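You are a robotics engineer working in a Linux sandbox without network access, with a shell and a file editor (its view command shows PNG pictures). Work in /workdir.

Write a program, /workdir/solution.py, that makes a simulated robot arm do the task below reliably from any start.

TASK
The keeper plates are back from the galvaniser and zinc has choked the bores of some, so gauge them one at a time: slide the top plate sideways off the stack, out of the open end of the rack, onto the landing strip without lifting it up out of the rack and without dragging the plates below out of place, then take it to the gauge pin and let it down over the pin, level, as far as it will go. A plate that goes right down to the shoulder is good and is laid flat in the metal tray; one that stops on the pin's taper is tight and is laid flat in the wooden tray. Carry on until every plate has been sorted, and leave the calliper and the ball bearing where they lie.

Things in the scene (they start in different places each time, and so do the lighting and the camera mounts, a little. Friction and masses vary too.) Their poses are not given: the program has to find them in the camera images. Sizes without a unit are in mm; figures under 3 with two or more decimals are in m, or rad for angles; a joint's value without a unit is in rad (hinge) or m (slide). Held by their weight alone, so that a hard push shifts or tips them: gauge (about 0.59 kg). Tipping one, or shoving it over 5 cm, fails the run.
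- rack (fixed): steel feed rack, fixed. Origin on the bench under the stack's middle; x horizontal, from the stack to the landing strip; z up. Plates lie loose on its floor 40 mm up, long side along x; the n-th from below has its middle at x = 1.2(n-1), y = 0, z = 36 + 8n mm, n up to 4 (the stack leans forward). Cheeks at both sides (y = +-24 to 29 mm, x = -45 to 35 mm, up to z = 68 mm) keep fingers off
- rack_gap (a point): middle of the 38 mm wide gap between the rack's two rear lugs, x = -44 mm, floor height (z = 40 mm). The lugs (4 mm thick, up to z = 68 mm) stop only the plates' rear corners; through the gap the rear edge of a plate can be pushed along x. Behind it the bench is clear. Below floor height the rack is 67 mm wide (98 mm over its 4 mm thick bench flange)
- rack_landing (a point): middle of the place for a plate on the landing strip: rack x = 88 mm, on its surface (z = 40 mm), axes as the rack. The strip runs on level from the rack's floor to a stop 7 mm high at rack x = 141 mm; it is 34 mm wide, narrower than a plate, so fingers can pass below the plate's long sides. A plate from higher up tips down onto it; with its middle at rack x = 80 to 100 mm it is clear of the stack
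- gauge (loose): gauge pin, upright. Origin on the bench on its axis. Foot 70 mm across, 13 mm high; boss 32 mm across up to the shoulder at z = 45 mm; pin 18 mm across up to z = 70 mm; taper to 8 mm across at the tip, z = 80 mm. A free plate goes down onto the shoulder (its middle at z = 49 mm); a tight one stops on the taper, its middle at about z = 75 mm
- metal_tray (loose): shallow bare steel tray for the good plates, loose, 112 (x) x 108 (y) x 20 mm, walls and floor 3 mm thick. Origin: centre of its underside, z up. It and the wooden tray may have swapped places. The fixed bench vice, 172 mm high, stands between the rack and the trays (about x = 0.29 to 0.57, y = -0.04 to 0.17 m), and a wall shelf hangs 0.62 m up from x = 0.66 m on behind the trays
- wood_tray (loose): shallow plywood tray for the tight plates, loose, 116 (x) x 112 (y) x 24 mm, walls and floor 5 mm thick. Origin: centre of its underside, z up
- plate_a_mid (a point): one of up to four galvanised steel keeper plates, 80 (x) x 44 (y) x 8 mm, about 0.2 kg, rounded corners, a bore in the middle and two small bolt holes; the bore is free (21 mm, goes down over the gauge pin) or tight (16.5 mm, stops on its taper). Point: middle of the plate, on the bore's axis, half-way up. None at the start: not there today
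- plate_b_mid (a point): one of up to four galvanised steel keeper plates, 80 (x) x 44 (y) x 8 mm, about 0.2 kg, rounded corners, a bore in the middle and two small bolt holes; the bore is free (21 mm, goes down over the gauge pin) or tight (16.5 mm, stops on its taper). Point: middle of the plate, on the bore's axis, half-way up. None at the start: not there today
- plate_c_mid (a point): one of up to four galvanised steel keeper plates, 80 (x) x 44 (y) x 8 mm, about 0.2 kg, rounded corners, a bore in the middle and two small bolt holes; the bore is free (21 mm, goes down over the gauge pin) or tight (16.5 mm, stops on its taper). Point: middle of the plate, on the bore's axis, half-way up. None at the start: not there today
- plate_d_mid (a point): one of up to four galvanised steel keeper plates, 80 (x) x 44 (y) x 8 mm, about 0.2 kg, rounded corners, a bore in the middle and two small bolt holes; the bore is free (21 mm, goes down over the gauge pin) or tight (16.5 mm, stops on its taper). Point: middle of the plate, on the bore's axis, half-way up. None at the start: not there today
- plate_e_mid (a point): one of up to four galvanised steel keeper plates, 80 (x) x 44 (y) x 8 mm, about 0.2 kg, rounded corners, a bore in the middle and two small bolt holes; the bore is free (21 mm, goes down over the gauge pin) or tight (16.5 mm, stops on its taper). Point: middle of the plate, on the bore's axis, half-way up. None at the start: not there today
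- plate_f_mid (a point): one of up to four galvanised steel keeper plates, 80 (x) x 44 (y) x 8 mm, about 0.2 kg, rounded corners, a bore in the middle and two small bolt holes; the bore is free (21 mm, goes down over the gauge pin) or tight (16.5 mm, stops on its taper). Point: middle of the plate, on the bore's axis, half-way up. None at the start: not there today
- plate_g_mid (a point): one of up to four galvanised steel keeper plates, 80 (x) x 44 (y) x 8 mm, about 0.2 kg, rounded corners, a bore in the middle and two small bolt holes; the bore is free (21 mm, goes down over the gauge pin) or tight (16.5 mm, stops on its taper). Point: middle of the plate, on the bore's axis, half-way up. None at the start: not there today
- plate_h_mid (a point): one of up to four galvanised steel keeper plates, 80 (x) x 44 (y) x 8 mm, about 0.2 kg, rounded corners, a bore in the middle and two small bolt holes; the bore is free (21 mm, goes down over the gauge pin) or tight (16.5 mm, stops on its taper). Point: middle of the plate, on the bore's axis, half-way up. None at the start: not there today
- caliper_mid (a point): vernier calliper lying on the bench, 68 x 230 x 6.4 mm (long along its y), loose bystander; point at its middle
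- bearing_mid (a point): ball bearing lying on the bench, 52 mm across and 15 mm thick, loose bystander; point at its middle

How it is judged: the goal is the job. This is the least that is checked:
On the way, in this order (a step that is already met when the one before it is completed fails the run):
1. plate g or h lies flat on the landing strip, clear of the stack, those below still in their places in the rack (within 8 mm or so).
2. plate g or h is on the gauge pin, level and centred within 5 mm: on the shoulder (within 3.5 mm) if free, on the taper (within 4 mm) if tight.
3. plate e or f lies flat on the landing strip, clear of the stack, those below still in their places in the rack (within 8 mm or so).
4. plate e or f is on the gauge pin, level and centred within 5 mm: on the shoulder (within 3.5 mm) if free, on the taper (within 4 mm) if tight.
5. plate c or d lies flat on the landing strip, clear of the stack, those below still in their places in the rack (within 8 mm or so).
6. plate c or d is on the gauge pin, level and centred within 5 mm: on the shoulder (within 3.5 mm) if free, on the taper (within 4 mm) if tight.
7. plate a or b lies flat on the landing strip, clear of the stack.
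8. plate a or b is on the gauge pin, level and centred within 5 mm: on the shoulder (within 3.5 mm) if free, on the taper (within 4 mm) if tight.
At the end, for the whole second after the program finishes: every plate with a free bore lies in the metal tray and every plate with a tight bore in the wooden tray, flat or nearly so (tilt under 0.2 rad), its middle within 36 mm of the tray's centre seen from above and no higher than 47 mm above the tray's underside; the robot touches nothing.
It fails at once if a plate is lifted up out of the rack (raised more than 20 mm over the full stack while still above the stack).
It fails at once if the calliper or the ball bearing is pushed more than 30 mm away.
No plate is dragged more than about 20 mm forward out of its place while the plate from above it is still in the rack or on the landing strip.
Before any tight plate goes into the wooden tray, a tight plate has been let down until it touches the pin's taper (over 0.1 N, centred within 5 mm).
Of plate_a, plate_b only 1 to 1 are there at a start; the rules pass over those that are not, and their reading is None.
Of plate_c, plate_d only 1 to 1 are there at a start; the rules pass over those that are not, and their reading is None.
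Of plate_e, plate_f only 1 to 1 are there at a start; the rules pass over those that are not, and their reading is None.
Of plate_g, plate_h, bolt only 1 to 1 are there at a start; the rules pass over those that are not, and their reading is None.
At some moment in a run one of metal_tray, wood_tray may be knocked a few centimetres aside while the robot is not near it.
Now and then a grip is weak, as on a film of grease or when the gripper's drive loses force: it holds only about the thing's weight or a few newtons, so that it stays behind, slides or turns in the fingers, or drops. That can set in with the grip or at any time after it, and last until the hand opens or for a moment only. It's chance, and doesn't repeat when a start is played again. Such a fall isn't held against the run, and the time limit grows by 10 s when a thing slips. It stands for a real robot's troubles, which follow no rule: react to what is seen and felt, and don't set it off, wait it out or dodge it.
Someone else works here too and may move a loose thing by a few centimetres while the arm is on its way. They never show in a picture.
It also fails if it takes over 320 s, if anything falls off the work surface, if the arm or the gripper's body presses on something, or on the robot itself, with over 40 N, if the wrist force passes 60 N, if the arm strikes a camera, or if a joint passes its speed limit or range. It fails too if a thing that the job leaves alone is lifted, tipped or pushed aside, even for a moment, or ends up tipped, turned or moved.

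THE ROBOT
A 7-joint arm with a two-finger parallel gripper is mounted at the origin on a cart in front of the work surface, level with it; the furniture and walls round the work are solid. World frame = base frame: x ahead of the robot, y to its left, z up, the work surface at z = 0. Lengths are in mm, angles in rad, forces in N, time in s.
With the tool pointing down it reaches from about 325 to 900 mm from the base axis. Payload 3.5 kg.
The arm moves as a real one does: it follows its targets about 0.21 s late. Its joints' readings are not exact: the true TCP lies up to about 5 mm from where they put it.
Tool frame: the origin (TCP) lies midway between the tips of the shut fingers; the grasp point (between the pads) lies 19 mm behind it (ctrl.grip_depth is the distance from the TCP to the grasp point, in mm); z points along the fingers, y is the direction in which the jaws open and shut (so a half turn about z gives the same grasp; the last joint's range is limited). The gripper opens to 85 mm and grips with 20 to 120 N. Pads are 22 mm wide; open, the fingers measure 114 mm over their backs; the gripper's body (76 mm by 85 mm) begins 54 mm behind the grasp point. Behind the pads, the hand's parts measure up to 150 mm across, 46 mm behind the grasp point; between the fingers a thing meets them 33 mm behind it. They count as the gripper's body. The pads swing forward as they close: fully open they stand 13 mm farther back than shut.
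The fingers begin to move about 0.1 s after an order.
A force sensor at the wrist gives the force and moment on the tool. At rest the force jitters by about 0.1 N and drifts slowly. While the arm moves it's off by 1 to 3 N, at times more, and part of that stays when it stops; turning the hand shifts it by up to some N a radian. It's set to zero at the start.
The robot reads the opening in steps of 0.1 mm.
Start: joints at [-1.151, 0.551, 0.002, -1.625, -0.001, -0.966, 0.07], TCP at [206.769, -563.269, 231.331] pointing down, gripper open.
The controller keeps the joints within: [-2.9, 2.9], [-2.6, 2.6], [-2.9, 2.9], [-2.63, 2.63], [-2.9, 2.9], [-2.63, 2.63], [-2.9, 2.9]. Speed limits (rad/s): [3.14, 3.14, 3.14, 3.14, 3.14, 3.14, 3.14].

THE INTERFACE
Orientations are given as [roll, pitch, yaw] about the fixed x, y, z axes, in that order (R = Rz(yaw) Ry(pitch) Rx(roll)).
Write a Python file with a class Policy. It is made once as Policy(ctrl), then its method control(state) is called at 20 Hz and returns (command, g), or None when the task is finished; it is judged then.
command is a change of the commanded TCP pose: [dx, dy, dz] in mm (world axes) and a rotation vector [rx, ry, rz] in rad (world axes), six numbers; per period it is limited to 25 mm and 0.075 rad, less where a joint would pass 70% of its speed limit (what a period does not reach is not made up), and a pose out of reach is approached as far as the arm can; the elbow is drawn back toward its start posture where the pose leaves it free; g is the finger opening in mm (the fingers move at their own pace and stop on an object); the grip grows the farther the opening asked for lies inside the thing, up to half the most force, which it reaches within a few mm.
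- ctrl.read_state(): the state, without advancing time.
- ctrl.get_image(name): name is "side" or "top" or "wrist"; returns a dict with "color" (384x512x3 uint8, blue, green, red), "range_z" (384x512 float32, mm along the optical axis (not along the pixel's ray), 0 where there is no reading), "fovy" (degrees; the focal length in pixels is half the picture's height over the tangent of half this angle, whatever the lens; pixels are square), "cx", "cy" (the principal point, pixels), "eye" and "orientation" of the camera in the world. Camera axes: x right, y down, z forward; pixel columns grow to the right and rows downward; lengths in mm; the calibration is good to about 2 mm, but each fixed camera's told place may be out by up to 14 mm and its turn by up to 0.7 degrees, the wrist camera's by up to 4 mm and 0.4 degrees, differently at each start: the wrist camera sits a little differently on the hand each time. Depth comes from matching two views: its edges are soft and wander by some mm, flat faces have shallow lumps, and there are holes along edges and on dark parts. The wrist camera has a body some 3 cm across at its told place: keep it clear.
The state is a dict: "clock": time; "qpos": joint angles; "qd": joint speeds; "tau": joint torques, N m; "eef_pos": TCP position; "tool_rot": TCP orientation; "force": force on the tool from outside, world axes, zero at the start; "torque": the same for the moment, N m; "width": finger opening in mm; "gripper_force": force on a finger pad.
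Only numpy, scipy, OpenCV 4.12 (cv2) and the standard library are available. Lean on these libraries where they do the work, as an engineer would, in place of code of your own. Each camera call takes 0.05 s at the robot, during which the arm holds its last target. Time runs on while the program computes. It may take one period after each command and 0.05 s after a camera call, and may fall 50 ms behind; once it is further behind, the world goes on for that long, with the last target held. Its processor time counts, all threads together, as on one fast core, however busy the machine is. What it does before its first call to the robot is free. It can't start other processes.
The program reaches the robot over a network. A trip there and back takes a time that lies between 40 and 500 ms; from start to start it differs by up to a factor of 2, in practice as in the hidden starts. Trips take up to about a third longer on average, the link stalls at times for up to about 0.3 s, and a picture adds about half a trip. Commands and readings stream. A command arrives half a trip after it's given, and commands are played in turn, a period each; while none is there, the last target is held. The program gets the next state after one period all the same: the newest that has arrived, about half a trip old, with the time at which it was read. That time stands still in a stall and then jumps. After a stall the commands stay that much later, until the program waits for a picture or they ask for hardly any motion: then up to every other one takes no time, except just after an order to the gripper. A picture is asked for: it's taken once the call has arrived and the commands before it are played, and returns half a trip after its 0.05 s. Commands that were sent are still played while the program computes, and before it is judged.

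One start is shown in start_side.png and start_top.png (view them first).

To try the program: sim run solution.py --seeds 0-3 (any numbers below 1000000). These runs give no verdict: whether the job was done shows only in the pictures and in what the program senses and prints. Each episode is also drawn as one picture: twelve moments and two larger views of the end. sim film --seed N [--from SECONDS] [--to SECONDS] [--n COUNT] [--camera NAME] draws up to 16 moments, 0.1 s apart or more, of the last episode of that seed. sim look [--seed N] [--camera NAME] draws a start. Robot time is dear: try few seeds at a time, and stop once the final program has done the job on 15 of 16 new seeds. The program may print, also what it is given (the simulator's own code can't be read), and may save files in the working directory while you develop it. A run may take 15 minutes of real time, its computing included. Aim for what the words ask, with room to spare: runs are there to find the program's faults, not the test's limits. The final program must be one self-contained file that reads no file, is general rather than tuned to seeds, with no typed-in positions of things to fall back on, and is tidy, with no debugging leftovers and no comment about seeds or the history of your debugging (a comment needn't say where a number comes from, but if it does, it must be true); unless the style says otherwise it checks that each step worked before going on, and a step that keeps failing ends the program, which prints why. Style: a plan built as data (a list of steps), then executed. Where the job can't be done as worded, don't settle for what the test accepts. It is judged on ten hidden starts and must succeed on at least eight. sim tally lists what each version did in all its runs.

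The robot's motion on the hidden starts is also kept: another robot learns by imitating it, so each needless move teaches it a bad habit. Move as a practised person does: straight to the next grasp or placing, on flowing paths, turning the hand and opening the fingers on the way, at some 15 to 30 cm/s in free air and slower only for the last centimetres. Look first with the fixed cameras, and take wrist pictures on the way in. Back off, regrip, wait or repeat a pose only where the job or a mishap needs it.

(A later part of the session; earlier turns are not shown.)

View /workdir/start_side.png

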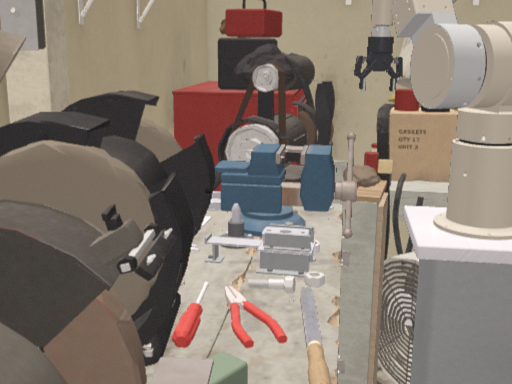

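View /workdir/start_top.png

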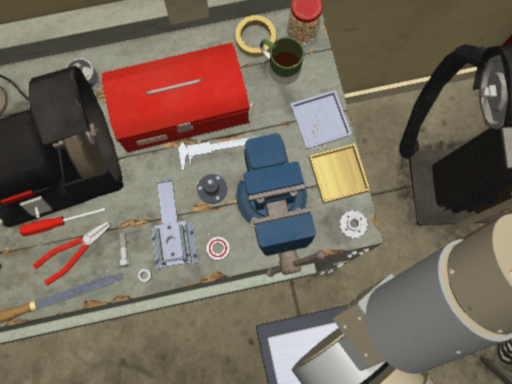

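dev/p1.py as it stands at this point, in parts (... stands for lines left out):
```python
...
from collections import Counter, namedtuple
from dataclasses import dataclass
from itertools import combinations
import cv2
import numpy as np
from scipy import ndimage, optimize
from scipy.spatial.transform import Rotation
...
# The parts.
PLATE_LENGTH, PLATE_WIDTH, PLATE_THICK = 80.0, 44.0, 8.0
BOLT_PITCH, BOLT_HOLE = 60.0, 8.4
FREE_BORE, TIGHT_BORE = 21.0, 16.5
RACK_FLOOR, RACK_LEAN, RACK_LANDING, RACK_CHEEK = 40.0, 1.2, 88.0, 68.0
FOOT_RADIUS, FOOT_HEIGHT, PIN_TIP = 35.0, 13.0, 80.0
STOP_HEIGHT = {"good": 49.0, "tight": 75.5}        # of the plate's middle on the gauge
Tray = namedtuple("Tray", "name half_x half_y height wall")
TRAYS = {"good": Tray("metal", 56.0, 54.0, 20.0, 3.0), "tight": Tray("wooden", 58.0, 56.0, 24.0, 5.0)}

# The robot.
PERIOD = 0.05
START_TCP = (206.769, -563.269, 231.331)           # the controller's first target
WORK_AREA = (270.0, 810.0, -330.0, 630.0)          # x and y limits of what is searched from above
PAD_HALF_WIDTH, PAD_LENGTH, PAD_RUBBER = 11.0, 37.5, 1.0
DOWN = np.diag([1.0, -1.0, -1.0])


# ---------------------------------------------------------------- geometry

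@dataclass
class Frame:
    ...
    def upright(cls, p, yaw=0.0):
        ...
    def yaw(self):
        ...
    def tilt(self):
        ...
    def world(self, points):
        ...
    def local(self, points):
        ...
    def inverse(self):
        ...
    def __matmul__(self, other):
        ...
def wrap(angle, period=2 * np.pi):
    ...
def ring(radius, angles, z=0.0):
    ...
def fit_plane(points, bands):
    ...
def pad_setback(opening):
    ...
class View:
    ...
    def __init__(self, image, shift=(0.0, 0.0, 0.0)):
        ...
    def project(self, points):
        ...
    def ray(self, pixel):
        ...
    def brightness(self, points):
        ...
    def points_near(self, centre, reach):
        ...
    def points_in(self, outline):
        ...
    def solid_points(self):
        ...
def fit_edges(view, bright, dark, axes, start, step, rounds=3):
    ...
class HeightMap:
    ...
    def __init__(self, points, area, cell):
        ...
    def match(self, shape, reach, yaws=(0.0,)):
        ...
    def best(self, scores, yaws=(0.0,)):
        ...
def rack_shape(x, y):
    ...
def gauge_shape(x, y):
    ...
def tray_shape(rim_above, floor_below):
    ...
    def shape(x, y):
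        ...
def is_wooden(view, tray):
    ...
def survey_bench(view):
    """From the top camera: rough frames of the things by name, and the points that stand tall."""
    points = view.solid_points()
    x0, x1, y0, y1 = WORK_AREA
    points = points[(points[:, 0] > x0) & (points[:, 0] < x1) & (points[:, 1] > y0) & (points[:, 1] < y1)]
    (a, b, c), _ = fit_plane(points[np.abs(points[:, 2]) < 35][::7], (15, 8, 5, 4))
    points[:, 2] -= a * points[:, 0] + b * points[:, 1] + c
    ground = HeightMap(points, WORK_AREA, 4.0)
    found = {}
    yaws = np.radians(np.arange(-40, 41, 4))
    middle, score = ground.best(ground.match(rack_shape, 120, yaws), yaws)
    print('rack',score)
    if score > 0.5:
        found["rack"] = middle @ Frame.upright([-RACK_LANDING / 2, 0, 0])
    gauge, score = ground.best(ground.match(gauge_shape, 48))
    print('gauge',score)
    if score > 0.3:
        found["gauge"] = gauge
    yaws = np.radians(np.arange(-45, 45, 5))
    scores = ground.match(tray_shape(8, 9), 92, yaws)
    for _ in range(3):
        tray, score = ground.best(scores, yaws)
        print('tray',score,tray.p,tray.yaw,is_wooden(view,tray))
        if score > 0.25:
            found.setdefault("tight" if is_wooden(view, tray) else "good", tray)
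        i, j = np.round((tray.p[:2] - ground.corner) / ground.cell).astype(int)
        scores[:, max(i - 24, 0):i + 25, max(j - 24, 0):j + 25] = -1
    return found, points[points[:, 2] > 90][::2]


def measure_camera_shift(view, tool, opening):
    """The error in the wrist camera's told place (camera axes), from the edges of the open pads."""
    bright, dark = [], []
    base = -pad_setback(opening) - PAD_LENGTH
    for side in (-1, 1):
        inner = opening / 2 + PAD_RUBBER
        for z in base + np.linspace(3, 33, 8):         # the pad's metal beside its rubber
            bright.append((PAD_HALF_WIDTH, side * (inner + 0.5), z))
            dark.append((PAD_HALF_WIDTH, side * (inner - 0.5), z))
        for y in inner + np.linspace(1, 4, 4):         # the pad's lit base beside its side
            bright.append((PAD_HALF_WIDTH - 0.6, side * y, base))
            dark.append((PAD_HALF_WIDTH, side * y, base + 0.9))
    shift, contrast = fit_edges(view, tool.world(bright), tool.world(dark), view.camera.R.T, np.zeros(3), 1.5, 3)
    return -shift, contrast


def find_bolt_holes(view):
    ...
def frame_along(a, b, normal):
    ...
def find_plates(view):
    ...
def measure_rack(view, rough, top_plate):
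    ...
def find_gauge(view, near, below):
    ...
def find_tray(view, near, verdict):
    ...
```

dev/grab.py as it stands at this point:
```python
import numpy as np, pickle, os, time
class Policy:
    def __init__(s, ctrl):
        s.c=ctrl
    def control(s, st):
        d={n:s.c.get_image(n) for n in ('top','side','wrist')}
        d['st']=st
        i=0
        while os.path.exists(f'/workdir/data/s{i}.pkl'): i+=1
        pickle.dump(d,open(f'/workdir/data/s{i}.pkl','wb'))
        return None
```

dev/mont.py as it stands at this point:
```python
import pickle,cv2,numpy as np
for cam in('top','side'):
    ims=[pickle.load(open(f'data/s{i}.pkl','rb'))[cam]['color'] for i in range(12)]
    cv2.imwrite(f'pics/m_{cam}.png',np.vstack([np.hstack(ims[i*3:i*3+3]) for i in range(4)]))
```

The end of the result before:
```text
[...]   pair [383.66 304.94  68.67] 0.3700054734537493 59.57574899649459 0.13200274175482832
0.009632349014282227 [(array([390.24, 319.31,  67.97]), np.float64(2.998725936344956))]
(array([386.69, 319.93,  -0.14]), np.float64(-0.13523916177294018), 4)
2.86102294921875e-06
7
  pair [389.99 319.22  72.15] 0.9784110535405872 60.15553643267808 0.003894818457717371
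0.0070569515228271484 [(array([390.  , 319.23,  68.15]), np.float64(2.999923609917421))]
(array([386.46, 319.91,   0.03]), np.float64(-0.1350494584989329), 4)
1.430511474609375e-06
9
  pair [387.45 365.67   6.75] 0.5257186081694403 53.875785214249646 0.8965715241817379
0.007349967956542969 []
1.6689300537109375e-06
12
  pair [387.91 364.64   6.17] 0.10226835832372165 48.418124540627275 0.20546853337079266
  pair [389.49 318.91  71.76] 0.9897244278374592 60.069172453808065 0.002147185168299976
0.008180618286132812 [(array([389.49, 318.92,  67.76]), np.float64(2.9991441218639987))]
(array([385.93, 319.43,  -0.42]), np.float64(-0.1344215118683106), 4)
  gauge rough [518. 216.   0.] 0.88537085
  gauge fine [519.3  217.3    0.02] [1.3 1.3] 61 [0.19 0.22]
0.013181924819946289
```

```bash
cd /workdir; python3 - <<'E'
import re
s=open('dev/p1.py').read()
s=re.sub(r"\n *print\(.*","",s)
s=s.replace("PAD_HALF_WIDTH, PAD_LENGTH, PAD_RUBBER = 11.0, 37.5, 1.0\n","""PAD_HALF_WIDTH, PAD_LENGTH, PAD_RUBBER = 11.0, 37.5, 1.8
WIDE_OPEN, READY_OPENING, NARROW_OPENING = 85.0, 60.0, 53.0
GRIP_OPENING = PLATE_WIDTH - 3.0
FAST, STEADY, SLOW, GENTLE, CREEP = 280.0, 160.0, 55.0, 20.0, 4.0      # mm/s
PUSH_SPEED = 100.0
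ACCELERATION = 800.0                               # mm/s^2
TURN_ARM = 210.0                                   # a radian of turn counts as this much path
TOUCH_FORCE, BUMP_FORCE = 3.0, 18.0
CLEAR_HEIGHT = PIN_TIP + 20.0                      # the TCP passes over the rack and the gauge
MAX_TRIES = 4
""")
old=s[s.index("    yaws = np.radians(np.arange(-45, 45, 5))"):s.index("def measure_camera_shift")]
s=s.replace(old,'''    yaws = np.radians(np.arange(-45, 45, 5))
    scores = ground.match(tray_shape(7, 9), 92, yaws)
    scores[:, :, int((middle.p[1] - VICE_WIDTH - y0) / ground.cell):] = -1     # the trays are beyond the vice
    for _ in TRAYS:
        tray, score = ground.best(scores, yaws)
        if score > 0.15:
            found.setdefault("tight" if is_wooden(view, tray) else "good", tray)
        i, j = np.round((tray.p[:2] - ground.corner) / ground.cell).astype(int)
        scores[:, max(i - 23, 0):i + 24, max(j - 23, 0):j + 24] = -1
    tall = points[points[:, 2] > CLEAR_HEIGHT - 10]
    tall = tall[np.argsort(-tall[:, 2])]
    return found, tall[np.unique(tall[:, :2] // 6, axis=0, return_index=True)[1]]


''')
s=s.replace("Tray = namedtuple","VICE_WIDTH = 210.0\nTray = namedtuple")
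s+='''

def bore_looks_free(view, plate):
    """Whether the band between the two bore sizes, on the far side, differs from the plate's face."""
    eye = plate.local(view.camera.p)
    angles = np.arctan2(-eye[1], -eye[0]) + np.linspace(-1.0, 1.0, 15)
    band, face = [view.brightness(plate.world(ring(radius, angles, PLATE_THICK / 2)))
                  for radius in ((FREE_BORE + TIGHT_BORE) / 4, FREE_BORE / 2 + 3)]
    return np.median(band / face) < 0.75


def levelled(plate):
    """The plate's frame without a tilt too small to matter."""
    return Frame.upright(plate.p, plate.yaw) if plate.tilt < 0.03 else plate


def facing(plate, yaw):
    """The plate's frame, or the same turned end for end, whichever points nearer to yaw."""
    return plate @ Frame.upright([0, 0, 0], np.pi) if abs(wrap(plate.yaw - yaw)) > np.pi / 2 else plate


# ---------------------------------------------------------------- room for the hand
# A pose is [x, y, z, yaw, tilt about x, tilt about y] of the hand, which points down at no tilt.

def pose_at(p, yaw):
    return np.r_[p, yaw, 0.0, 0.0]


def hand_frame(pose):
    """The frame at the TCP with the tool's x, and z up the fingers."""
    return Frame(pose[:3].copy(), (Rotation.from_rotvec([pose[4], pose[5], 0.0])
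                                   * Rotation.from_euler("z", pose[3])).as_matrix())


def hand_pose(frame):
    axis = np.cross((0.0, 0.0, 1.0), frame.R[:, 2])
    tilt = axis / np.sinc(frame.tilt / np.pi)
    return np.r_[frame.p, Frame(frame.p, Rotation.from_rotvec(-tilt).as_matrix() @ frame.R).yaw, tilt[:2]]


def hand_boxes(opening, carrying):
    """The hand's parts in its frame, as rows of centre x, y, half sizes x, y and lowest z."""
    half = opening / 2
    boxes = [(0, 0, PAD_HALF_WIDTH, half + 8, pad_setback(opening)), (0, 0, PAD_HALF_WIDTH, half + 15, 8),
             (0, 0, 20, half + 27, 36), (0, 0, 20, 75, 55), (0, 0, 38, 43, 70), (85, -20, 20, 20, 124)]
    if carrying:
        boxes.append((0, 0, PLATE_LENGTH / 2, PLATE_WIDTH / 2, 0))
    return np.array(boxes, float)


def box_gaps(pose, boxes, points):
    """For each point and box: the gap sideways, and how far the box's bottom is above the point."""
    local = hand_frame(pose).local(points[np.abs(points[:, :2] - pose[:2]).max(1) < 170])[:, None]
    beside = (np.abs(local[..., :2] - boxes[:, :2]) - boxes[:, 2:4]).clip(0)
    return np.hypot(beside[..., 0], beside[..., 1]), boxes[:, 4] - local[..., 2]


def clearance(pose, boxes, points):
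    """How near the hand comes to the points on its way down to the pose, but for two stray ones."""
    beside, above = box_gaps(pose, boxes, points)
    gaps = np.hypot(beside, above.clip(0)).min(1)
    return np.partition(gaps, 2)[2] if len(gaps) > 2 else np.inf


def passing_height(start, goal, boxes, points):
    """The TCP height at which the hand can cross from above one pose to above another."""
    height = CLEAR_HEIGHT
    for pose in np.linspace(start, goal, 2 + int(np.linalg.norm(goal[:2] - start[:2]) / 30)):
        beside, above = box_gaps(pose_at([pose[0], pose[1], 0.0], pose[3]), boxes, points)
        height = max(height, 28.0 - above[beside < 8].min(initial=0.0))
    return height


def roomy_yaw(p, wanted, boxes, points):
    """The yaw nearest to the wanted one that leaves the hand room at p, or else the roomiest."""
    yaws = wanted + np.radians(sorted(range(-90, 91, 10), key=abs))
    yaws = yaws[np.abs(yaws) < 1.75]
    return yaws[np.argmax([min(clearance(pose_at(p, yaw), boxes, points), 14.0) for yaw in yaws])]


def grasp_frame(plate, along=0.0):
    """The hand's frame for holding a plate by its long sides, the pads' tips flush with its underside."""
    return plate @ Frame.upright([along, 0.0, -PLATE_THICK / 2 - pad_setback(PLATE_WIDTH)])


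def plan_grasp(view, plate, tall, yaw):
    """The pose and opening with the most room for picking up a stray plate, and that room."""
    points = view.points_near(plate.p, 120)[::3]
    x, y, z = plate.local(points).T
    own = (np.abs(x) < PLATE_LENGTH / 2 + 3) & (np.abs(y) < PLATE_WIDTH / 2 + 3)
    hand = np.linalg.norm(points - view.camera.p, axis=1) < 185
    points = np.vstack([points[~own & ~hand & (z > -1)], tall])
    options = []
    for turn in (0.0, np.pi):
        for along in (0.0, -10.0, 10.0, -20.0, 20.0):
            pose = hand_pose(grasp_frame(facing(plate, yaw + turn), along))
            if abs(pose[3] - np.arctan2(pose[1], pose[0])) < 2.4:
                room = clearance(pose, hand_boxes(NARROW_OPENING, False), points)
                options.append((min(room, 8.0) - 0.1 * abs(along) - 0.5 * abs(pose[3] - yaw), room, pose))
    _, room, pose = max(options, key=lambda option: option[0])
    return pose, READY_OPENING if room > 8 else NARROW_OPENING, room


# ---------------------------------------------------------------- motion

Leg = namedtuple("Leg", "pose speed blend opening", defaults=(FAST, 0.0, None))
Leg.__doc__ = "A straight run to a pose, its corner there rounded over `blend`, with a finger order at its start."


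def raised(pose, height):
    return np.r_[pose[:2], height, pose[3:]]


def lifted(pose, rise):
    return raised(pose, pose[2] + rise)


def trajectory(start, legs):
    """One (pose, leg) per period along the legs, from rest to rest."""
    scale = np.array([1, 1, 1, TURN_ARM, TURN_ARM, TURN_ARM])
    corners, kept = [start * scale], []
    for leg in legs:
        if np.linalg.norm(leg.pose * scale - corners[-1]) > 0.05:
            corners.append(leg.pose * scale)
            kept.append(leg)
    if not kept:
        return []
    path, owner = [corners[0]], [0]
    for i, leg in enumerate(kept):
        here, corner, after = path[-1], corners[i + 1], corners[min(i + 2, len(kept))]
        before_length, after_length = np.linalg.norm(corner - here), np.linalg.norm(after - corner)
        blend = min(leg.blend, 0.95 * before_length, 0.6 * after_length)
        enter = corner + (here - corner) * blend / before_length
        piece = list(np.linspace(here, enter, 3 + int((before_length - blend) / 2))[1:])
        if blend > 0:
            leave = corner + (after - corner) * blend / after_length
            t = np.linspace(0, 1, 5 + int(blend))[1:, None]
            piece += list((1 - t) ** 2 * enter + 2 * t * (1 - t) * corner + t ** 2 * leave)
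        path += piece
        owner += [i] * len(piece)
    path = np.array(path)
    steps = np.diff(path, axis=0)
    lengths = np.linalg.norm(steps, axis=1)
    bend = np.linalg.norm(np.diff(steps / lengths[:, None], axis=0), axis=1) / lengths[1:]
    limit = np.array([kept[i].speed for i in owner]) ** 2
    limit[1:-1] = np.minimum(np.minimum(limit[1:-1], limit[2:]), ACCELERATION / (bend + 1e-9))
    limit[[0, -1]] = 0.0
    gain = 2 * ACCELERATION * np.r_[0.0, np.cumsum(lengths)]
    limit = np.minimum.accumulate(limit - gain) + gain
    limit = np.minimum.accumulate((limit + gain)[::-1])[::-1] - gain
    speed = np.sqrt(limit.clip(0))
    times = np.r_[0.0, np.cumsum(2 * lengths / (speed[1:] + speed[:-1]))]
    ticks = np.linspace(0, times[-1], int(np.ceil(times[-1] / PERIOD)) + 1)[1:]
    poses = np.column_stack([np.interp(ticks, times, column) for column in path.T]) / scale
    return [(pose, kept[owner[k]]) for pose, k in zip(poses, np.searchsorted(times, ticks))]


class StepFailed(Exception):
    """A step did not do its work. `remedy` names the steps to run before it is tried again."""

    def __init__(self, reason, remedy=()):
        super().__init__(reason)
        self.remedy = remedy


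class PlateLost(StepFailed):
    def __init__(self, reason):
        super().__init__(reason, ("find_plate", "pick_up"))


class Arm:
    """The arm's target and its guarded moves. Each generator yields once per period."""

    def __init__(self, ctrl):
        self.ctrl = ctrl
        self.state = ctrl.read_state()
        self.pose = pose_at(START_TCP, self.state["tool_rot"][2])
        self.sent = hand_frame(self.pose)
        self.opening = WIDE_OPEN
        self.carrying = False
        self.mount = self.camera_shift = None

    def command(self):
        """The change from the last target sent to the present one, and the finger order."""
        last, self.sent = self.sent, hand_frame(self.pose)
        turn = Rotation.from_matrix(self.sent.R @ last.R.T).as_rotvec()
        return np.r_[self.sent.p - last.p, turn], self.opening

    def calibrate_camera(self):
        """With the arm at rest and the hand open, find where the camera sits relative to the pads."""
        view = View(self.ctrl.get_image("wrist"))
        state = self.ctrl.read_state()
        tool = Frame(state["eef_pos"], Rotation.from_euler("xyz", state["tool_rot"]).as_matrix())
        self.mount = tool.inverse() @ view.camera
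        self.camera_shift, contrast = measure_camera_shift(view, tool, WIDE_OPEN)
        if np.median(contrast) < 0.1:
            raise StepFailed("the finger pads are not seen in the wrist picture")
        self.mount.p += self.mount.R @ self.camera_shift

    def look(self):
        """A wrist picture, and the hand's frame when it was taken."""
        view = View(self.ctrl.get_image("wrist"), self.camera_shift)
        return view, view.camera @ self.mount.inverse() @ Frame(np.zeros(3), DOWN)

    def wait(self, seconds, until=lambda: False):
        for _ in range(round(seconds / PERIOD)):
            if until():
                return
            yield

    def check_grip(self):
        if self.carrying and self.state["width"] < (PLATE_WIDTH + GRIP_OPENING) / 2:
            self.carrying = False
            raise PlateLost("the plate has left the fingers")

    def fall_back(self, rise=0.0):
        """Take the target back to where the arm was last read to be."""
        goal = self.state["eef_pos"] + (0.0, 0.0, rise)
        for p in np.linspace(self.pose[:3], goal, 2 + int(np.linalg.norm(goal - self.pose[:3]) / 15))[1:]:
            self.pose = np.r_[p, self.pose[3:]]
            yield

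    def move(self, *legs, touched=lambda: False):
        """Follow the legs, giving up on a bump or a lost plate; stop early once touched() holds."""
        limit = max(BUMP_FORCE, np.linalg.norm(self.state["force"]) + 6)
        ticks = trajectory(self.pose, legs)
        for i, (pose, leg) in enumerate(ticks):
            if touched():
                return
            if np.linalg.norm(self.state["force"]) > limit:
                yield from self.fall_back(2.0)
                raise StepFailed("the hand bumped into something")
            try:
                self.check_grip()
            except PlateLost:
                yield from self.brake([later for later, _ in ticks[i:]])
                raise
            self.pose = pose
            if leg.opening is not None:
                self.opening = leg.opening
            yield

    def brake(self, ahead):
        """Come to rest along the next few poses of a move."""
        track = np.array([self.pose] + ahead[:4])
        for at in np.cumsum((0.85, 0.7, 0.55, 0.4, 0.25, 0.1)):
            self.pose = np.array([np.interp(at, np.arange(len(track)), column) for column in track.T])
            yield

    def let_down(self, approach, stop, slow_zone, overtravel=4.0):
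        """Come down to the pose `stop`, where contact is expected, until the wrist feels it.

        Returns how far above `stop` that was, or None if nothing was felt within the overtravel."""
        forces = []

        def touched():
            """The upward force has risen over what it was on entering the slow zone."""
            force = self.state["force"][2]
            if self.state["eef_pos"][2] > stop[2] + slow_zone - 5 or len(forces) < 3:
                forces.append(force)
            return force > np.median(forces[-8:]) + TOUCH_FORCE and self.state["eef_pos"][2] < stop[2] + slow_zone

        yield from self.move(*approach, Leg(lifted(stop, slow_zone), STEADY), Leg(lifted(stop, 4.0), SLOW),
                             Leg(lifted(stop, 0.3), GENTLE), touched=touched)
        for _ in range(round(5.0 / PERIOD)):
            self.check_grip()
            height = self.state["eef_pos"][2]
            if touched():
                if self.pose[2] < height - 0.4:
                    yield from self.fall_back(-0.3)
                return height - stop[2]
            if height < stop[2] - overtravel:
                break
            # The arm is stiff: the target may lead the reading only a little.
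            if self.pose[2] > height - 1.2:
                self.pose = lifted(self.pose, -CREEP * PERIOD)
            yield
        return None


# ---------------------------------------------------------------- the job

Step = namedtuple("Step", "action plate", defaults=(None,))
FIRST_STEPS = [Step("survey"), Step("count_plates")]
PLATE_ACTIONS = ["slide_off", "pick_up", "gauge_plate", "lay_in_tray"]
LAST_STEPS = [Step("check_trays")]


def sorting_plan(count):
    """The steps for a stack of this many plates, which are numbered from below."""
    return [Step(action, plate) for plate in range(count, 0, -1) for action in PLATE_ACTIONS] + LAST_STEPS


class Policy:
    def __init__(self, ctrl):
        self.ctrl = ctrl
        self.arm = Arm(ctrl)
        self.plan = list(FIRST_STEPS)
        self.rack = self.gauge = None
        self.trays = {}
        self.tall = None                               # points of the vice and other tall things
        self.grasp = None                              # pose and opening for the next pick-up
        self.verdicts = {}                             # by plate number
        self.piles = {verdict: [] for verdict in TRAYS}    # plate frames in their tray's frame
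        self.run = self.execute()

    def control(self, state):
        self.arm.state = state
        try:
            next(self.run)
        except StopIteration:
            return None
        return self.arm.command()

    def execute(self):
        failures = Counter()
        while self.plan:
            step = self.plan.pop(0)
            try:
                yield from getattr(self, step.action)(step.plate)
            except StepFailed as failure:
                failures[step] += 1
                name = step.action + (f" (plate {step.plate})" if step.plate else "")
                if failures[step] >= MAX_TRIES:
                    print(f"Giving up: {name} failed {MAX_TRIES} times; last, {failure}.")
                    return
                print(f"{self.arm.state['clock']:.1f} s, {name}: {failure}.")
                again = [] if step.action in failure.remedy else [step]
                self.plan[:0] = [Step(action, step.plate) for action in failure.remedy] + again

    # ---- helpers

    def boxes(self, opening=None):
        return hand_boxes(PLATE_WIDTH if opening is None else opening, self.arm.carrying)

    def route(self, goal, opening=None):
        """Legs up, across whatever is in between while turning and setting the fingers, and down to goal."""
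        start = self.arm.pose
        height = passing_height(start, goal, self.boxes(max(self.arm.opening, opening or 0)), self.tall)
        height = max(height, goal[2])
        blend = 70.0 if height > CLEAR_HEIGHT + 50 else 28.0
        legs = [Leg(raised(start, height), FAST, blend)] if start[2] < height - 15 else []
        return legs + [Leg(raised(goal, height), FAST, blend, opening), Leg(goal)]

    def rack_pose(self, x, z):
        return pose_at(self.rack.world((x, 0.0, z)), self.rack.yaw)

    def held_plate(self, view, hand):
        """The carried plate's frame in the picture, and in the hand's frame."""
        for plate in find_plates(view):
            if np.linalg.norm(plate.p - hand.p) < 40:
                plate = facing(plate, hand.yaw)
                return plate, levelled(hand.inverse() @ plate)
        yield from self.arm.wait(0.5)
        self.arm.check_grip()
        raise StepFailed("the plate is not seen in the hand")

    def mark_sorted(self, number, place):
        verdict = self.verdicts[number]
        self.piles[verdict].append(self.trays[verdict].inverse() @ place)
        self.plan = [step for step in self.plan if step.plate != number]

    # ---- steps

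    def survey(self, _):
        """Find everything roughly with the top camera, and calibrate the wrist camera on the pads."""
        found, self.tall = survey_bench(View(self.ctrl.get_image("top")))
        names = {"rack": "rack", "gauge": "gauge", **{key: f"{tray.name} tray" for key, tray in TRAYS.items()}}
        missing = [name for key, name in names.items() if key not in found]
        if missing:
            raise StepFailed("the top camera does not find the " + ", ".join(missing))
        self.rack, self.gauge = found["rack"], found["gauge"]
        self.trays = {verdict: found[verdict] for verdict in TRAYS}
        self.arm.calibrate_camera()
        yield

    def view_stack(self, legs):
        """Go along the legs to look at the stack; update the rack's frame and return the count."""
        yield from self.arm.move(*legs)
        view, _ = self.arm.look()
        for plate in find_plates(view):
            x, y, z = self.rack.local(plate.p)
            if np.hypot(x, y) < 45 and z > RACK_FLOOR - 5 and plate.tilt < 0.1:
                measured = measure_rack(view, self.rack, plate)
                if measured and 1 <= measured[1] <= 4:
                    self.rack = measured[0]
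                    return measured[1]
        raise StepFailed("no stack is seen in the rack")

    def count_plates(self, _):
        """Swing round to behind the stack, measure it from there and plan the sorting."""
        start, goal, rough = self.arm.pose, self.rack_pose(-62.0, 125.0), self.rack
        bow = (start + goal) / 2
        bow[:2] *= max(1.0, 430.0 / np.linalg.norm(bow[:2]))       # keep out from the arm's base
        boxes = self.boxes(WIDE_OPEN)
        bow[2] = height = max(passing_height(start, bow, boxes, self.tall),
                              passing_height(bow, goal, boxes, self.tall), start[2])
        count = yield from self.view_stack([Leg(bow, FAST, 200.0), Leg(raised(goal, height), FAST, 90.0, 0.0),
                                            Leg(goal)])
        # The top camera's error at the rack applies to the rest of what it saw.
        error = np.r_[(self.rack.p - rough.p)[:2], 0.0]
        self.tall += error
        for frame in (self.gauge, *self.trays.values()):
            frame.p += error
        self.plan += sorting_plan(count)
        print(f"{count} plates in the rack.")

    def check_stack(self, number):
        count = yield from self.view_stack(self.route(self.rack_pose(-62.0, 125.0), 0.0))
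        if count != number:
            raise StepFailed(f"the rack holds {count} plates, not {number}")

    def slide_off(self, number):
        """Push the top plate's rear edge through the gap with the shut fingertips, out onto the strip."""
        z = RACK_FLOOR + PLATE_THICK * (number - 0.5)
        behind = self.rack_pose(-PLATE_LENGTH / 2 - PAD_HALF_WIDTH - 20.0, z)
        end = self.rack_pose(RACK_LANDING - PLATE_LENGTH / 2 - PAD_HALF_WIDTH, z)
        contact = self.rack_pose(-PLATE_LENGTH / 2 - PAD_HALF_WIDTH + 6.0, z)
        above = raised(behind, self.rack.p[2] + CLEAR_HEIGHT)
        approach = self.route(above, 0.0) if np.linalg.norm(self.arm.pose[:2] - above[:2]) > 50 else [Leg(above)]
        top = self.rack.p[2] + RACK_CHEEK + 16.0
        try:
            yield from self.arm.move(
                *approach[:-1], Leg(above, FAST, 15.0), Leg(behind, STEADY, 8.0), Leg(contact, SLOW),
                Leg(end, PUSH_SPEED))
            yield from self.arm.wait(0.15)
            yield from self.arm.move(Leg(raised(end, top), STEADY, 10.0),
                                     Leg(self.rack_pose(RACK_LANDING - 8.0, RACK_CHEEK + 16.0), STEADY, 0.0,
                                         READY_OPENING))
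        except StepFailed as failure:
            raise StepFailed(str(failure), ("check_stack",))
        view, _ = self.arm.look()
        self.gauge = find_gauge(view, self.gauge.p, PIN_TIP + 4) or self.gauge
        for plate in find_plates(view):
            x, y, z = self.rack.local(plate.p)
            if 60 < x < 115 and abs(y) < 20 and z < RACK_FLOOR + 25:
                self.grasp = hand_pose(grasp_frame(facing(levelled(plate), self.rack.yaw))), READY_OPENING
                return
        raise StepFailed("the plate is not on the landing strip", ("check_stack",))

    def pick_up(self, _):
        pose, opening = self.grasp
        hand = hand_frame(pose)
        near, above = [np.r_[hand.world((0.0, 0.0, rise)), pose[3:]] for rise in (10.0, 28.0)]
        far = np.linalg.norm(self.arm.pose[:2] - above[:2]) > 30 or abs(self.arm.pose[3] - pose[3]) > 0.5
        approach = self.route(above, opening)[:-1] if far else []
        yield from self.arm.move(*approach, Leg(above, STEADY, 12.0, opening), Leg(near, STEADY), Leg(pose, SLOW))
        yield from self.arm.wait(0.15)
        self.arm.opening = GRIP_OPENING
        yield from self.arm.wait(2.0, lambda: self.arm.state["width"] < PLATE_WIDTH + 0.7)
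        if not abs(self.arm.state["width"] - PLATE_WIDTH) < 1.5:
            raise StepFailed("the fingers did not close on the plate", ("find_plate",))
        self.arm.carrying = True

    def gauge_plate(self, number):
        """Let the plate down over the pin until it stops; the stopping height is the verdict."""
        for _ in range(3):
            lowest = self.gauge.world((0.0, 0.0, STOP_HEIGHT["good"] - 6.0))
            yaw = roomy_yaw(lowest, np.clip(self.arm.pose[3], -1.5, 1.5), self.boxes(), self.tall)
            over = pose_at(self.gauge.world((0.0, 0.0, CLEAR_HEIGHT)), yaw)
            yield from self.arm.move(*self.route(over))
            view, hand = self.arm.look()
            plate, hold = yield from self.held_plate(view, hand)
            gauge = find_gauge(view, self.gauge.p, PIN_TIP + 4)
            if gauge is None:
                gauge = yield from self.search_gauge()
            moved, self.gauge = np.linalg.norm((gauge.p - self.gauge.p)[:2]), gauge
            if moved < 8:
                break
        else:
            raise StepFailed("the gauge is not where it was just seen")
        expected = "good" if bore_looks_free(view, plate) else "tight"
        stop = hand_pose(Frame.upright(gauge.world((0.0, 0.0, STOP_HEIGHT[expected])), yaw) @ hold.inverse())
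        to_tip = PIN_TIP + PLATE_THICK / 2 - STOP_HEIGHT[expected]
        early = yield from self.arm.let_down([Leg(lifted(stop, to_tip + 10.0), STEADY, 4.0)], stop, to_tip + 5.0)
        if early is None:
            raise StepFailed("the plate did not come to a stop on the gauge")
        height = STOP_HEIGHT[expected] + early
        verdict = min(STOP_HEIGHT, key=lambda name: abs(STOP_HEIGHT[name] - height))
        if abs(STOP_HEIGHT[verdict] - height) > 2.5 or verdict != expected:
            raise StepFailed(f"the plate caught on the pin {height:.1f} mm up")
        self.verdicts[number] = verdict
        print(f"Plate {number} stops {height:.1f} mm up: {verdict}.")

    def search_gauge(self):
        """Look for the gauge from farther back, where the plate hides none of it."""
        pose = lifted(self.arm.pose, 40.0)
        pose[:3] -= 70.0 * hand_frame(pose).R[:, 0]
        yield from self.arm.move(*self.route(pose))
        gauge = find_gauge(self.arm.look()[0], self.gauge.p, PIN_TIP + 4)
        if gauge is None:
            raise StepFailed("the gauge is not seen")
        return gauge

    def lay_in_tray(self, number):
        """Carry the plate over the vice and lay it in the middle of its tray, on those already there."""
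        verdict = self.verdicts[number]
        kind, tray, pile = TRAYS[verdict], self.trays[verdict], self.piles[verdict]
        boxes = self.boxes(NARROW_OPENING)
        yaw = roomy_yaw(tray.p, (tray @ pile[-1]).yaw if pile else tray.yaw, boxes, self.tall)
        lookout = Frame.upright(tray.p, yaw).world((-40.0, 0.0, 165.0))
        yield from self.arm.move(*self.route(pose_at(lookout, yaw)))
        view, hand = self.arm.look()
        _, hold = yield from self.held_plate(view, hand)
        tray = find_tray(view, tray, verdict)
        if tray is None:
            raise StepFailed(f"the {kind.name} tray is not seen")
        self.trays[verdict] = tray
        place = Frame.upright(tray.world((0.0, 0.0, kind.wall + PLATE_THICK * (len(pile) + 0.5))), tray.yaw)
        for top in find_plates(view):
            if pile and np.linalg.norm(top.p - place.p) < 35:
                place = Frame.upright(top.p + (0.0, 0.0, PLATE_THICK), facing(top, yaw).yaw)
                place.p[:2] = tray.world(np.clip(tray.local(place.p), -12.0, 12.0))[:2]
        place = Frame.upright(place.p, roomy_yaw(place.p, place.yaw, boxes, self.tall))
        stop = hand_pose(place @ hold.inverse())
        early = yield from self.arm.let_down([Leg(raised(stop, CLEAR_HEIGHT), FAST, 40.0)], stop, 16.0)
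        if early is not None and early > 4.0:
            raise StepFailed(f"the plate met something {early:.0f} mm above its place")
        self.arm.carrying, self.arm.opening = False, NARROW_OPENING
        yield from self.arm.wait(1.5, lambda: self.arm.state["width"] > PLATE_WIDTH + 2)
        if early is None:
            raise PlateLost("the plate was not felt to touch down")
        self.mark_sorted(number, place)

    def stray_plate(self, view, number):
        """A plate in the picture that is neither the top of the stack nor the top of a pile."""
        known = [self.trays[verdict] @ pile[-1] for verdict, pile in self.piles.items() if pile]
        if number > 1:
            known.append(self.rack @ Frame.upright([0, 0, RACK_FLOOR + PLATE_THICK * (number - 1.5)]))
        plates = find_plates(view)
        for frame in known:
            plates.sort(key=lambda plate: np.linalg.norm(plate.p - frame.p))
            if plates and np.linalg.norm(plates[0].p - frame.p) < 50 and abs(plates[0].p[2] - frame.p[2]) < 3.5:
                del plates[0]
        return plates[0] if plates else None

    def find_plate(self, number):
        """Look for a plate that got away, first where the hand is, and plan how to pick it up."""
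        places = [self.arm.state["eef_pos"], self.gauge.p, *(tray.p for tray in self.trays.values()), self.rack.p]
        places.sort(key=lambda p: np.linalg.norm((p - places_origin)[:2]))
        yield

    def check_trays(self, _):
        """Rise clear and see that each pile lies as it was laid."""
        yield from self.arm.move(Leg(raised(self.arm.pose, 190.0)))
        view, _ = self.arm.look()
        print('final',[(p.p.round(1),round(p.tilt,3)) for p in find_plates(view)],{k:(t.p,len(self.piles[k])) for k,t in self.trays.items()})
'''
open('solution.py','w').write(s)
E
cat > dev/hook.py <<'E'


import pickle, os, time
np.set_printoptions(precision=2,suppress=True,linewidth=200)
_P=Policy
class _C:
    def __init__(s,c): s.c=c; s.pics=[]
    def read_state(s): return s.c.read_state()
    def get_image(s,n):
        im=s.c.get_image(n); s.pics.append(dict(im,name=n,t=s.c.read_state()['clock'])); return im
class Policy(_P):
    def __init__(s,c):
        s.cc=_C(c); super().__init__(s.cc); s.log=[]
    def control(s,st):
        t=time.process_time()
        try: r=super().control(st)
        except Exception:
            import traceback; print(traceback.format_exc()); r=None
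        s.log.append((st,s.arm.pose.copy(),s.arm.opening,time.process_time()-t))
        if r is None:
            s.cc.get_image('top')
            k=tuple(s.cc.pics[0]['eye'].round().astype(int))
            i=len([f for f in os.listdir('/workdir/data') if f.startswith('r')])
            pickle.dump(dict(log=s.log,pics=s.cc.pics,shift=s.arm.camera_shift,mount=(s.arm.mount.p,s.arm.mount.R),rack=(s.rack.p,s.rack.yaw),tall=s.tall),open(f'/workdir/data/r{i}.pkl','wb')); print('saved r%d'%i)
        return r
_fg=find_gauge
def find_gauge(*a):
    g=_fg(*a); print('  gauge',g and g.p); return g
_ft=find_tray
def find_tray(v,n,k):
    g=_ft(v,n,k); print('  tray',k,g and (g.p,round(g.yaw,2),(g.p-n.p))); return g
_hp=_P.held_plate
def hp(s,v,h):
    r=yield from _hp(s,v,h); print('  hold',r[1].p,round(r[1].yaw,3),round((h.inverse()@r[0]).tilt,3),'F',round(s.arm.state['gripper_force'],1),s.arm.state['width'],'yaw',round(s.arm.pose[3],2)); return r
_P.held_plate=hp
_pu=_P.pick_up
def pu(s,n):
    print('  %.1f pick at rack'%s.arm.state['clock'],s.rack.local(s.grasp[0][:3]),s.grasp[0][3:]-[s.rack.yaw,0,0]); yield from _pu(s,n)
_P.pick_up=pu
_ld=Arm.let_down
def ld(s,*a):
    r=yield from _ld(s,*a); print('  let_down',r and round(r,2),s.state['force']); return r
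Arm.let_down=ld
E
cat > dev/go.sh <<'E'
cd /workdir; cat solution.py dev/hook.py > dev/run.py; sim run dev/run.py --seeds $1
E
cat solution.py > dev/touch.py; cat >> dev/touch.py <<'E'

def _t(self,n):
    for x in (-22,):
        stop=self.rack_pose(x,RACK_FLOOR+8*n)
        r=yield from self.arm.let_down([Leg(lifted(stop,25),STEADY,5)],stop,16)
        print('touch',r,self.arm.state['force'],self.arm.mount.R@self.arm.camera_shift,self.rack.p)
    yield from self.arm.move(Leg(lifted(stop,20)))
    self.plan=[]
Policy.slide_off=_t
E
python3 - <<'E'
import pickle
from solution import *
np.set_printoptions(precision=2,suppress=True,linewidth=200)
for i in range(12):
    d=pickle.load(open(f'data/s{i}.pkl','rb'))
    f,tall=survey_bench(View(d['top']));print(i,{k:(v.p[:2]) for k,v in f.items()},len(tall),[round(roomy_yaw(f[k].p+[0,0,z],0,hand_boxes(44,True),tall),2) for k,z in(('gauge',43),('good',0),('tight',0))],passing_height(pose_at(f['gauge'].p,0),pose_at(f['good'].p,0),hand_boxes(44,True),tall))
    st=d['st'];v=View(d['wrist']);tool=Frame(st['eef_pos'],Rotation.from_euler('xyz',st['tool_rot']).as_matrix())
    s,c=measure_camera_shift(v,tool,85);print('   shift',tool.R.T@v.camera.R@s)
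E
sim run dev/touch.py --seeds 4-6
```

```text
0 {'rack': array([394.43, 324.12]), 'gauge': array([530., 218.]), 'tight': array([474., -74.]), 'good': array([622., -94.])} 3125 [np.float64(0.0), np.float64(0.0), np.float64(0.0)] 169.0609130859375
   shift [ 1.97 -1.5   2.45]
1 {'rack': array([374.11, 354.93]), 'gauge': array([458., 226.]), 'tight': array([598., -58.]), 'good': array([462., -70.])} 3127 [np.float64(0.7), np.float64(0.0), np.float64(0.0)] 205.63661193847656
   shift [1.89 2.66 1.18]
2 {'rack': array([386.43, 332.12]), 'gauge': array([514., 218.]), 'tight': array([474., -74.]), 'good': array([618., -74.])} 3128 [np.float64(0.17), np.float64(0.0), np.float64(0.0)] 187.20912170410156
   shift [ 2.94 -0.5   0.67]
3 {'rack': array([370.11, 317.07]), 'gauge': array([446., 198.]), 'good': array([610., -90.]), 'tight': array([474., -98.])} 3147 [np.float64(0.87), np.float64(0.0), np.float64(0.0)] 205.8733367919922
   shift [-0.25 -0.16  2.74]
4 {'rack': array([390.11, 333.07]), 'gauge': array([490., 214.]), 'tight': array([598., -74.]), 'good': array([470., -74.])} 3185 [np.float64(0.7), np.float64(0.0), np.float64(0.0)] 206.4704132080078
   shift [-0.44 -0.17 -2.27]
5 {'rack': array([394.43, 340.12]), 'gauge': array([442., 210.]), 'tight': array([458., -74.]), 'good': array([606., -78.])} 3165 [np.float64(0.87), np.float64(0.0), np.float64(0.0)] 208.9946746826172
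   shift [-2.89 -1.   -0.83]
6 {'rack': array([378., 318.]), 'gauge': array([542., 210.]), 'tight': array([474., -98.]), 'good': array([602., -74.])} 3193 [np.float64(0.0), np.float64(0.0), np.float64(0.0)] 170.1236114501953
   shift [-0.05 -1.33  3.69]
7 {'rack': array([382., 326.]), 'gauge': array([466., 218.]), 'tight': array([606., -82.]), 'good': array([478., -82.])} 2957 [np.float64(0.52), np.float64(0.0), np.float64(0.0)] 204.7769775390625
   shift [0.19 1.17 1.48]
8 {'rack': array([374.11, 326.93]), 'gauge': array([530., 198.]), 'tight': array([458., -90.]), 'good': array([602., -98.])} 3129 [np.float64(0.52), np.float64(0.0), np.float64(0.0)] 171.93577575683594
   shift [0.87 1.33 2.07]
9 {'rack': array([394.43, 332.12]), 'gauge': array([486., 206.]), 'tight': array([610., -70.]), 'good': array([466., -70.])} 3021 [np.float64(0.87), np.float64(0.0), np.float64(0.0)] 205.93222045898438
   shift [ 2.54  2.5  -0.7 ]
10 {'rack': array([406.11, 326.93]), 'gauge': array([526., 226.]), 'tight': array([470., -78.]), 'good': array([610., -74.])} 3165 [np.float64(0.0), np.float64(0.0), np.float64(0.0)] 190.37283325195312
   shift [-0.2  -1.66  2.58]
11 {'rack': array([354.11, 321.07]), 'gauge': array([438., 218.]), 'tight': array([602., -86.]), 'good': array([466., -82.])} 3213 [np.float64(-0.52), np.float64(0.0), np.float64(0.0)] 204.8025360107422
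   shift [ 3.27 -1.17 -0.27]
seed 4: ran (8.71 s, 0.23 s of it while the program computed)
  peaks (forces smoothed over 0.04 s; joint_speed as a share of its limit): {'wrist_N': 11.95, 'joint_speed': 0.2}
  printed:
    4 plates in the rack.
    touch 0.053540758782943954 [-0.19879177 -0.84038883  6.59513592] [-0.44344206 -0.16752699 -2.27248383] [398.72896505 326.39069833  -2.3786087 ]
seed 5: ran (9.02 s, 0.23 s of it while the program computed)
  peaks (forces smoothed over 0.04 s; joint_speed as a share of its limit): {'wrist_N': 14.72, 'joint_speed': 0.2}
  printed:
    3 plates in the rack.
    touch -1.4969738422552012 [-2.09681346 -1.05934752  9.70922101] [-2.56686895 -0.99768631 -1.24687398] [394.44510871 331.52288929  -0.82931519]
seed 6: ran (8.37 s, 0.22 s of it while the program computed)
  peaks (forces smoothed over 0.04 s; joint_speed as a share of its limit): {'wrist_N': 8.23, 'joint_speed': 0.2}
  printed:
    4 plates in the rack.
    touch 0.845050758244497 [-1.57151916 -0.31984434  2.34076698] [-0.05235917 -1.33084176  3.68985198] [384.70473676 323.02826656  -3.10624313]
seed 4 drawn, picture: /workdir/pics/film_16_4.png
seed 5 drawn, picture: /workdir/pics/film_16_5.png
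seed 6 drawn, picture: /workdir/pics/film_16_6.png
3 run
```

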